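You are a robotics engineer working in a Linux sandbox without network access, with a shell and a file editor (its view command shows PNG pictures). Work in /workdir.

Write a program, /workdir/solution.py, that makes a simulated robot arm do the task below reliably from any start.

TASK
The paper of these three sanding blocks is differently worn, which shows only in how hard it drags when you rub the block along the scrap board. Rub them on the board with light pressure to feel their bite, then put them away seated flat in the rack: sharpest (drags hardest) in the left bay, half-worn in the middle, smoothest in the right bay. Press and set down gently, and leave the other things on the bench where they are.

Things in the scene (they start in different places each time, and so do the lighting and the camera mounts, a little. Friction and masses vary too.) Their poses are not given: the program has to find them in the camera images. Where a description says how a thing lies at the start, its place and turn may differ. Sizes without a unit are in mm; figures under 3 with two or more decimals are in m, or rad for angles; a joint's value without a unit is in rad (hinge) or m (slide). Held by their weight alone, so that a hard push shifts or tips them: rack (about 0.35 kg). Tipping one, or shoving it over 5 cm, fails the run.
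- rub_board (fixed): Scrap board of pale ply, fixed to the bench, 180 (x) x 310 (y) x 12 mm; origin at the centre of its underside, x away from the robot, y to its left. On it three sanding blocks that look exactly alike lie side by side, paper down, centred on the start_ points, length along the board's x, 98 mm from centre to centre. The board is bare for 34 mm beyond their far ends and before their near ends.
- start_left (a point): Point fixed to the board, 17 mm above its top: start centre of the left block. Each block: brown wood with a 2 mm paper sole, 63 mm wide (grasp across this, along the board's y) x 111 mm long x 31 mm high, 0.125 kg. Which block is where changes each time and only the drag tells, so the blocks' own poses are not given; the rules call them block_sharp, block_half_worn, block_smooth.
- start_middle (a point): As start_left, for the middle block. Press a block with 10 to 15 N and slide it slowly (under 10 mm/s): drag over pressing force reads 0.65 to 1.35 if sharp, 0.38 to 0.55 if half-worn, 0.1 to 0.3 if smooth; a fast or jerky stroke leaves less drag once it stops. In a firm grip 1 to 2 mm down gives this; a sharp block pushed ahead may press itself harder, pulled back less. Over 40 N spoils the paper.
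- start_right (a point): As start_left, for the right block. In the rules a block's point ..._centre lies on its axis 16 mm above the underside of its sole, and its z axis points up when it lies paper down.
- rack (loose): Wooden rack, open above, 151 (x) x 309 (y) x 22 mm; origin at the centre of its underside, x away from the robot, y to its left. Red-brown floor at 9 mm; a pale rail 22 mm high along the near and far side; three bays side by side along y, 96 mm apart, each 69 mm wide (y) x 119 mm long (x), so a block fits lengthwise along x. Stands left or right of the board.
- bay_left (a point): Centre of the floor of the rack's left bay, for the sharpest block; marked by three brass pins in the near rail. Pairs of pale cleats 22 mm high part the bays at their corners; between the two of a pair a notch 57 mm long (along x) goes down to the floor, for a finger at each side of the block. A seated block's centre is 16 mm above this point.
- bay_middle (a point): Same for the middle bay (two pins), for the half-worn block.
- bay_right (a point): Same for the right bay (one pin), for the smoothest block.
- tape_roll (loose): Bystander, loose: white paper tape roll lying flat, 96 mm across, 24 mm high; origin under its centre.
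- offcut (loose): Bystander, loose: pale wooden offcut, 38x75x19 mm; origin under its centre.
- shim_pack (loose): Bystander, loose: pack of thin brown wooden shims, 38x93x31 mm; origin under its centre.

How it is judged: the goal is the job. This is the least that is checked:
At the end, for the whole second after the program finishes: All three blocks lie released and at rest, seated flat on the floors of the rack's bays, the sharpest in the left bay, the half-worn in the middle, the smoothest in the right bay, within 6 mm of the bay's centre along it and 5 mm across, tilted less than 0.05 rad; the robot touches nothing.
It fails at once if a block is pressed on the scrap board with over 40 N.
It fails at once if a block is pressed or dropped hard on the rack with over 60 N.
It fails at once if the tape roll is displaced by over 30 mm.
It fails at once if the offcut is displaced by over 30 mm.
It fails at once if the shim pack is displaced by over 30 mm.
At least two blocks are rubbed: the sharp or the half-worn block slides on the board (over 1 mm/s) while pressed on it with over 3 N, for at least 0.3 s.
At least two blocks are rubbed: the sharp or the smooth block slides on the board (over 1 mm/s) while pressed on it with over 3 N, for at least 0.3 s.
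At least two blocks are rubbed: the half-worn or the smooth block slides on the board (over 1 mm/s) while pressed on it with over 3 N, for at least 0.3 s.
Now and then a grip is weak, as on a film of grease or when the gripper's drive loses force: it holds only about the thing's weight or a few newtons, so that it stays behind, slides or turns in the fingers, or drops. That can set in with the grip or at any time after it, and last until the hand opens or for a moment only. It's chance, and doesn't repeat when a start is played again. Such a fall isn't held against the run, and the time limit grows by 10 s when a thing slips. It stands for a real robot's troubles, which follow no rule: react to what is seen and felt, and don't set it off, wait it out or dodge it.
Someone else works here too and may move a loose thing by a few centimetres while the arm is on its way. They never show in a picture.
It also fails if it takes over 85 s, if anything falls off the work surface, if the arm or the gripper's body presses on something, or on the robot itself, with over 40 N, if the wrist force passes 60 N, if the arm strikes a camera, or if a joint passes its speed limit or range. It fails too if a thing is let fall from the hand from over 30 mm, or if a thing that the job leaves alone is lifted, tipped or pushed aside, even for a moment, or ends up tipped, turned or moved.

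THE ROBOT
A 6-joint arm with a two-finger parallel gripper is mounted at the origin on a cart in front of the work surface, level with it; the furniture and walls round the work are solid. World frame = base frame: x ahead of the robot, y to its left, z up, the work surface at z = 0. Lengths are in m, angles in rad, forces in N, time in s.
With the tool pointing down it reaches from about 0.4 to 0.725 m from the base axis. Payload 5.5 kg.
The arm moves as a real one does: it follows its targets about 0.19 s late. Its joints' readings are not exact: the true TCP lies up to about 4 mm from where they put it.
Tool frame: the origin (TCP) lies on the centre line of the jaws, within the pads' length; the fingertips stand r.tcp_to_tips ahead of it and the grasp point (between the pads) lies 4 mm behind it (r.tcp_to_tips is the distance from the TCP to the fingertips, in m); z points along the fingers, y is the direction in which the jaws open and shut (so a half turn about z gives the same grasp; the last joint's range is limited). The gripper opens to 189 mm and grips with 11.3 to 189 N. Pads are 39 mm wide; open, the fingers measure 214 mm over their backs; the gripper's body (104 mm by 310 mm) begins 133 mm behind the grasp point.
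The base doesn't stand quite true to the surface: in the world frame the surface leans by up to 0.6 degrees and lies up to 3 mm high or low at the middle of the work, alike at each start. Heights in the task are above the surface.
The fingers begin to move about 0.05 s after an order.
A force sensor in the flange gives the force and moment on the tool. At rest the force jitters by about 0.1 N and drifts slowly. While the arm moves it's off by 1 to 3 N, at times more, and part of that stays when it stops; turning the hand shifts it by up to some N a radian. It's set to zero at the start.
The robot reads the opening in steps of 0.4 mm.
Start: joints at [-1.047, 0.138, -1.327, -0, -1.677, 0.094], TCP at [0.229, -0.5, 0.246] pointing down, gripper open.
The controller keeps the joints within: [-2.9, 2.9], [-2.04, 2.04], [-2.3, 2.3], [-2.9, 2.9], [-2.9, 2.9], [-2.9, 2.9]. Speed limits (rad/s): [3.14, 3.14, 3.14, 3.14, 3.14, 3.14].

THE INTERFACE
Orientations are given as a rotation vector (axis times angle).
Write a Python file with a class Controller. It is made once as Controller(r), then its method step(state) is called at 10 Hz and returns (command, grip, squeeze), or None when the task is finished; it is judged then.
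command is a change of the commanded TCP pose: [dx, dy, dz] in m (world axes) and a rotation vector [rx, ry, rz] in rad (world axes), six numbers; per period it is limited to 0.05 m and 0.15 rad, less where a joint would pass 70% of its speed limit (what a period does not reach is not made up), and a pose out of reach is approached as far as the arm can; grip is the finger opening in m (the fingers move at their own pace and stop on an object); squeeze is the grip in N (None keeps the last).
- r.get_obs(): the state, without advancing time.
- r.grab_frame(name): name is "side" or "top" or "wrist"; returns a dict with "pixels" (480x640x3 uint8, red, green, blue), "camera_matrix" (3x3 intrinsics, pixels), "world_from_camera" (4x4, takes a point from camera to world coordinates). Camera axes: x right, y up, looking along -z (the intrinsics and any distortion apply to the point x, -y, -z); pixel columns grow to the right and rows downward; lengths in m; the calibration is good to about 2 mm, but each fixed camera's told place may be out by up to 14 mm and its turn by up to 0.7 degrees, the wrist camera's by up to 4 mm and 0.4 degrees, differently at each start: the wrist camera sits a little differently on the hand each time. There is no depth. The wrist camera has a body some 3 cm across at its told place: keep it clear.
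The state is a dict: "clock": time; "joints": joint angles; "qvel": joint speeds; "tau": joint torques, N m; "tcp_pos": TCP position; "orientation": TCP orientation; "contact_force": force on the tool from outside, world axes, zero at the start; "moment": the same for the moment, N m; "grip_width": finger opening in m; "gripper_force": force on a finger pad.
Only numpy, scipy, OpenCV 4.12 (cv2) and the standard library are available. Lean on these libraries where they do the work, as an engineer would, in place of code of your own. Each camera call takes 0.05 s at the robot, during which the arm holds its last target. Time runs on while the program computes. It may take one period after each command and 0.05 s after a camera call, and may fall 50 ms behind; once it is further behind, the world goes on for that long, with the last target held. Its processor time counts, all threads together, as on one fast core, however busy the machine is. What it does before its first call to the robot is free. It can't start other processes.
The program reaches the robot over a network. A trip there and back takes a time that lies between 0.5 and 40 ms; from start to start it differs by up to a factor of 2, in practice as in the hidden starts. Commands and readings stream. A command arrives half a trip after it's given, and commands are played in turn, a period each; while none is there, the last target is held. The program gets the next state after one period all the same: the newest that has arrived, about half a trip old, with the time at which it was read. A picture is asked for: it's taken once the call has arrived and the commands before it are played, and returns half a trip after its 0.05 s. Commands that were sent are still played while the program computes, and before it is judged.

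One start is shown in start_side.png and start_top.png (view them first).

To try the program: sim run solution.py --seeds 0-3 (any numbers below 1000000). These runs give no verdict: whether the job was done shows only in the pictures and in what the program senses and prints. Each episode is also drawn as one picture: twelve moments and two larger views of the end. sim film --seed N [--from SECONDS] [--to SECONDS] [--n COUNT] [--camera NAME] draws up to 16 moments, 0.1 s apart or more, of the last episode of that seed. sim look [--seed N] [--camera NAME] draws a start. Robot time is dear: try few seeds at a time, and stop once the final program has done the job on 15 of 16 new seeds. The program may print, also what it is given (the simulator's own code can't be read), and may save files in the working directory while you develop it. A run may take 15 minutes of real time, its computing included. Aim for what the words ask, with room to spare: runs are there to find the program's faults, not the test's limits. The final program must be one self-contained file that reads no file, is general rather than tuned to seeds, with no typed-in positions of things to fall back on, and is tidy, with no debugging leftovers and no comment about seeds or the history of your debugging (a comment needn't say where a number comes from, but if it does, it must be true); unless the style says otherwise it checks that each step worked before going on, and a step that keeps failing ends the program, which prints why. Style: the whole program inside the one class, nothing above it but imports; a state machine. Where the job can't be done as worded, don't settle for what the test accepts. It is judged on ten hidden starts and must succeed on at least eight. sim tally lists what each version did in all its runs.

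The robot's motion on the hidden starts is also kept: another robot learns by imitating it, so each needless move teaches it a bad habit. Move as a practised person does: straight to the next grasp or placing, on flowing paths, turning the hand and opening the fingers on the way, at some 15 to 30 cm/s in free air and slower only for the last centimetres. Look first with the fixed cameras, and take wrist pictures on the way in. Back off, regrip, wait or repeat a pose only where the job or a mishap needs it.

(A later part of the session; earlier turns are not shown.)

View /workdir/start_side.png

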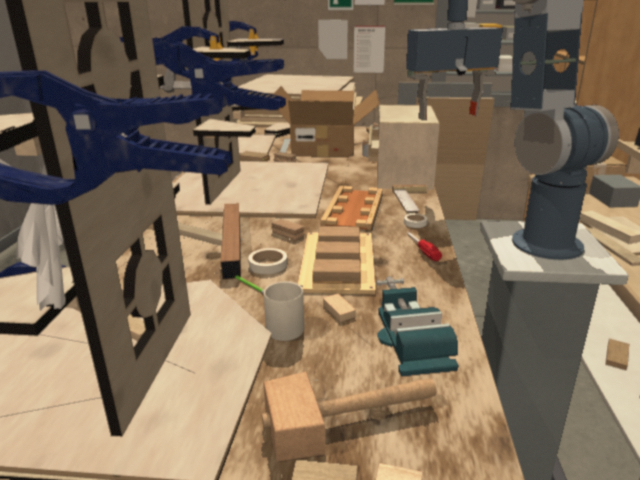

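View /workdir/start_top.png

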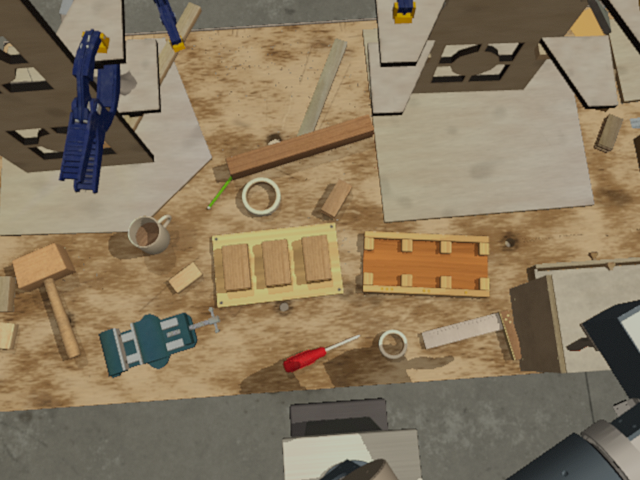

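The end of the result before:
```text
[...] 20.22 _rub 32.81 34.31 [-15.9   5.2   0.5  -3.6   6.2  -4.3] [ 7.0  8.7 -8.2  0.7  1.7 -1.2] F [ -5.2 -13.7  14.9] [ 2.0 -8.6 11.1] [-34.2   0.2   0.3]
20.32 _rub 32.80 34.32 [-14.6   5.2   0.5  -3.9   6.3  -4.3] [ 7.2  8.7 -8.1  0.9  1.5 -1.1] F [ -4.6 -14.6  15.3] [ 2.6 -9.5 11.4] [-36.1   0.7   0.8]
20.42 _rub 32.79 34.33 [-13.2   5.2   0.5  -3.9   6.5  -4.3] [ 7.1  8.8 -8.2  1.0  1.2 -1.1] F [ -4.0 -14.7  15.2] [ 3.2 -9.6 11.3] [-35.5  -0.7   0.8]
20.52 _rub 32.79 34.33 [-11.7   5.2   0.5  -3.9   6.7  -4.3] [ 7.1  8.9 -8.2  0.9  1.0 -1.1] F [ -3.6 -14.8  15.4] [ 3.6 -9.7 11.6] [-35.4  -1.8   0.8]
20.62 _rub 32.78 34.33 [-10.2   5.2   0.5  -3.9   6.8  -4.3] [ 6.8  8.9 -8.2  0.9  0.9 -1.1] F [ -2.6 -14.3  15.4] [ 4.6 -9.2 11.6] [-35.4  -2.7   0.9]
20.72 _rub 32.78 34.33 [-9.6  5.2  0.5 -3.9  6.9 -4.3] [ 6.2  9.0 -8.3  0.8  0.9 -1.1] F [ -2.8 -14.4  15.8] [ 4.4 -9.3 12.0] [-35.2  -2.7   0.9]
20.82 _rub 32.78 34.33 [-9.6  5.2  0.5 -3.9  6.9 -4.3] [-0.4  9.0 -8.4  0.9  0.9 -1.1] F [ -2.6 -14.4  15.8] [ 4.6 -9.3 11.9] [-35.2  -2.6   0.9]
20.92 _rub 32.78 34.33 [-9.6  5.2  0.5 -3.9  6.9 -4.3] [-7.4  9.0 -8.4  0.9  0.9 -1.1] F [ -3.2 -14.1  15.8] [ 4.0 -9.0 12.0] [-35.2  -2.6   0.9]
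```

```bash
cd /workdir; cat > pk.py <<'E'
import pickle,numpy as np,sys,itertools
np.set_printoptions(precision=0,suppress=True,linewidth=250,floatmode='fixed')
for n in sys.argv[1:]:
  D=pickle.load(open(f'd/r{n}.pkl','rb'));print('==',n)
  L=D['log'];b=0
  for s,g in itertools.groupby(range(len(L)),lambda i:L[i][1]):
    g=list(g)
    if s=='_grip': b=np.mean([L[i][0]['contact_force'] for i in (g[0],g[0]+1)],0)
    F=np.array([L[i][0]['contact_force']-b for i in g])
    if s in('_press','_rub','_release','_grip'):
        print(f"{L[g[0]][0]['clock']:.1f}",s,'z',' '.join(f'{v:.0f}' for v in F[:,2]))
        if s=='_rub':
            p=L[g[0]][2];a=np.array([-p[1],p[0],0])/np.hypot(*p[:2]);print('         t',' '.join(f'{v:.0f}' for v in F@a));print('        mu',' '.join(f'{v:.2f}' for v in F@a/(F[:,2]+1.2)))
    elif np.linalg.norm(F,axis=1).max()>9: print(f"{L[g[0]][0]['clock']:.1f}",s,'z',' '.join(f'{v:.0f}' for v in (F[:6,2] if s=='_carry' else F[:,2])))
E
python3 pk.py 18195 33755
```

```text
== 18195
3.7 _grip z 0 -0 7 3
4.1 _press z 3 3 3
4.4 _rub z 11 16 17 18 18 19 21 22 20 18 16 15 13 12 12 12 12 12 12 12 12 12 11 12 12
         t -2 -2 -2 -2 -2 5 14 18 17 13 11 9 9 8 7 7 7 7 -0 -9 -10 -11 -9 -10 -10
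        mu -0.19 -0.10 -0.11 -0.10 -0.08 0.25 0.67 0.76 0.77 0.69 0.64 0.58 0.60 0.57 0.48 0.53 0.53 0.53 -0.03 -0.74 -0.71 -0.81 -0.72 -0.77 -0.73
6.9 _carry z 13 14 14 -5 0 2
10.8 _release z 10 21 1
14.6 _grip z -1 1 7 4
15.0 _press z 4 6 6
15.3 _rub z 17 18 20 28 35 41 43 46 41 40 39 38 36 36 36 35 35 36 33 30 27 27 24 23 23
         t -0 -0 3 8 13 16 20 23 19 19 18 17 18 17 16 16 16 16 12 1 -8 -12 -11 -12 -12
        mu -0.01 -0.01 0.13 0.26 0.35 0.38 0.45 0.49 0.45 0.46 0.46 0.45 0.47 0.46 0.43 0.43 0.44 0.43 0.34 0.04 -0.29 -0.41 -0.43 -0.48 -0.49
17.8 _carry z 23 21 -2 -3 1 -0
21.9 _release z 9 19 0
25.7 _grip z -0 0 7 4
26.1 _press z 4 4
26.3 _rub z 12 16 16 17 16 16 15 14 13 13 12 11 11 10 11 11 18 18 18 14 10 10 11 18 20 20 20 20 20 20 20 20 21 20 20 19 19 18 18 17 17 17 17 17 17 17 17 18 19 20 21 22 21 21 21 22 21 22 21 21 20 20 19 18 18 18 19 18 19 19 19 19 20 21 20 21 21 22 22 22 22 21 21 22 20 19 18 17 17 17 16 16 16 17 16 16 17 17 17 18
         t 1 0 5 5 4 4 4 4 3 4 4 4 3 3 3 3 3 3 0 -2 -3 -4 -5 -6 -7 -7 -7 -7 -7 -6 -7 -5 5 7 6 5 6 5 5 6 5 5 5 4 -5 -5 -6 -7 -7 -7 -8 -8 -8 -8 -8 -8 -6 3 6 5 6 6 5 5 5 4 5 4 4 -6 -7 -7 -7 -8 -7 -7 -8 -8 -8 -8 -8 -6 4 6 5 5 5 5 5 5 5 5 5 4 -5 -5 -6 -6 -7 -7
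        mu 0.04 0.02 0.30 0.29 0.25 0.23 0.26 0.27 0.23 0.27 0.28 0.29 0.28 0.27 0.21 0.23 0.17 0.15 0.02 -0.13 -0.31 -0.36 -0.41 -0.32 -0.33 -0.34 -0.32 -0.30 -0.31 -0.28 -0.31 -0.22 0.22 0.31 0.28 0.26 0.29 0.27 0.26 0.31 0.30 0.29 0.29 0.23 -0.27 -0.29 -0.33 -0.36 -0.36 -0.35 -0.37 -0.34 -0.35 -0.34 -0.36 -0.36 -0.29 0.14 0.25 0.22 0.26 0.27 0.27 0.27 0.23 0.23 0.26 0.23 0.18 -0.31 -0.34 -0.34 -0.32 -0.35 -0.34 -0.32 -0.35 -0.35 -0.34 -0.34 -0.35 -0.28 0.16 0.26 0.25 0.25 0.25 0.28 0.30 0.28 0.28 0.27 0.27 0.22 -0.31 -0.30 -0.31 -0.35 -0.36 -0.35
36.3 None z 18
== 33755
0.0 _reach z 0 0 -3 -3 2 1 3 -1 -0 -0 0 -2 1 2 2 -1 -1 -1 -1 -0 1 -1 2 -1 -2 -1
3.9 _grip z -1 1 7 3
4.3 _press z 3 3 3
4.6 _rub z 15 17 18 20 20 21 22 19 18 17 15 13 13 12 11 11 11 11 9 10 12 19 19 20 20
         t -1 -1 -1 -0 -1 6 11 11 10 8 8 7 7 6 6 6 6 6 -3 -6 -6 -10 -11 -11 -12
        mu -0.07 -0.03 -0.03 -0.02 -0.03 0.27 0.47 0.52 0.53 0.45 0.49 0.47 0.50 0.44 0.49 0.47 0.46 0.46 -0.26 -0.57 -0.48 -0.49 -0.54 -0.52 -0.54
7.1 _carry z 21 21 18 -4 -1 -2
9.6 _release z 23 43 -2
12.4 _grip z -0 0 12 6
12.8 _press z 7 6 6 7 8 8
13.4 _rub z 20 20 21 24 23 25 26 27 26 24 21 20 18 17 16 16 16 16 15 13 12 10 10 11 11
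         t -2 -2 -2 -2 -2 4 14 22 22 20 18 17 15 14 14 14 14 14 8 -3 -8 -10 -10 -10 -10
        mu -0.07 -0.07 -0.07 -0.06 -0.06 0.15 0.50 0.78 0.81 0.82 0.81 0.78 0.79 0.80 0.80 0.80 0.78 0.80 0.49 -0.19 -0.65 -0.91 -0.88 -0.82 -0.79
15.9 _reach z 12 -0 1 -4
17.3 _grip z 0 -0 10 5
17.7 _press z 5 5 11
18.0 _rub z 17 18 21 23 23 23 21 19 17 16 14 14 13 11 11 11 12 12 11 17 17 17 16 16 16 16 17 17 17 17 17 16 17 16 17 16 15 14 14 15 15 16 16 16 16 15 15 15 15 16 17 17 17 17 17 17 16 16 16 16 15 15 16 15 22 23 22 22 22 22 22 21 19 19 20 20 20 21 21 21 21 21 20 20 21 21 20 19 19 18 19 18 18 18 19 19 19 18 19 20
         t -0 -0 5 14 19 19 18 17 16 14 12 12 12 11 10 10 10 10 4 -2 -6 -9 -11 -12 -13 -13 -12 -13 -13 -12 -12 -6 4 13 16 15 14 13 13 12 12 12 12 7 -4 -9 -10 -11 -10 -11 -12 -12 -12 -12 -12 -12 -6 5 12 13 13 13 12 11 15 15 15 15 7 -4 -12 -14 -14 -14 -14 -14 -15 -14 -14 -14 -14 -9 2 11 16 17 16 16 15 14 14 14 14 9 -2 -10 -13 -13 -14 -14
        mu -0.03 -0.02 0.22 0.59 0.80 0.78 0.83 0.84 0.90 0.82 0.78 0.80 0.86 0.85 0.80 0.80 0.78 0.76 0.30 -0.12 -0.31 -0.49 -0.66 -0.70 -0.72 -0.72 -0.70 -0.69 -0.69 -0.67 -0.67 -0.36 0.20 0.77 0.86 0.85 0.88 0.84 0.84 0.78 0.72 0.71 0.72 0.41 -0.22 -0.56 -0.63 -0.68 -0.61 -0.62 -0.64 -0.67 -0.66 -0.65 -0.66 -0.65 -0.35 0.26 0.68 0.75 0.82 0.77 0.72 0.69 0.62 0.61 0.63 0.62 0.28 -0.16 -0.53 -0.65 -0.68 -0.67 -0.66 -0.68 -0.69 -0.64 -0.65 -0.65 -0.65 -0.41 0.10 0.50 0.72 0.78 0.78 0.78 0.73 0.73 0.71 0.75 0.73 0.48 -0.08 -0.50 -0.65 -0.69 -0.68 -0.67
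28.0 None z 20
```

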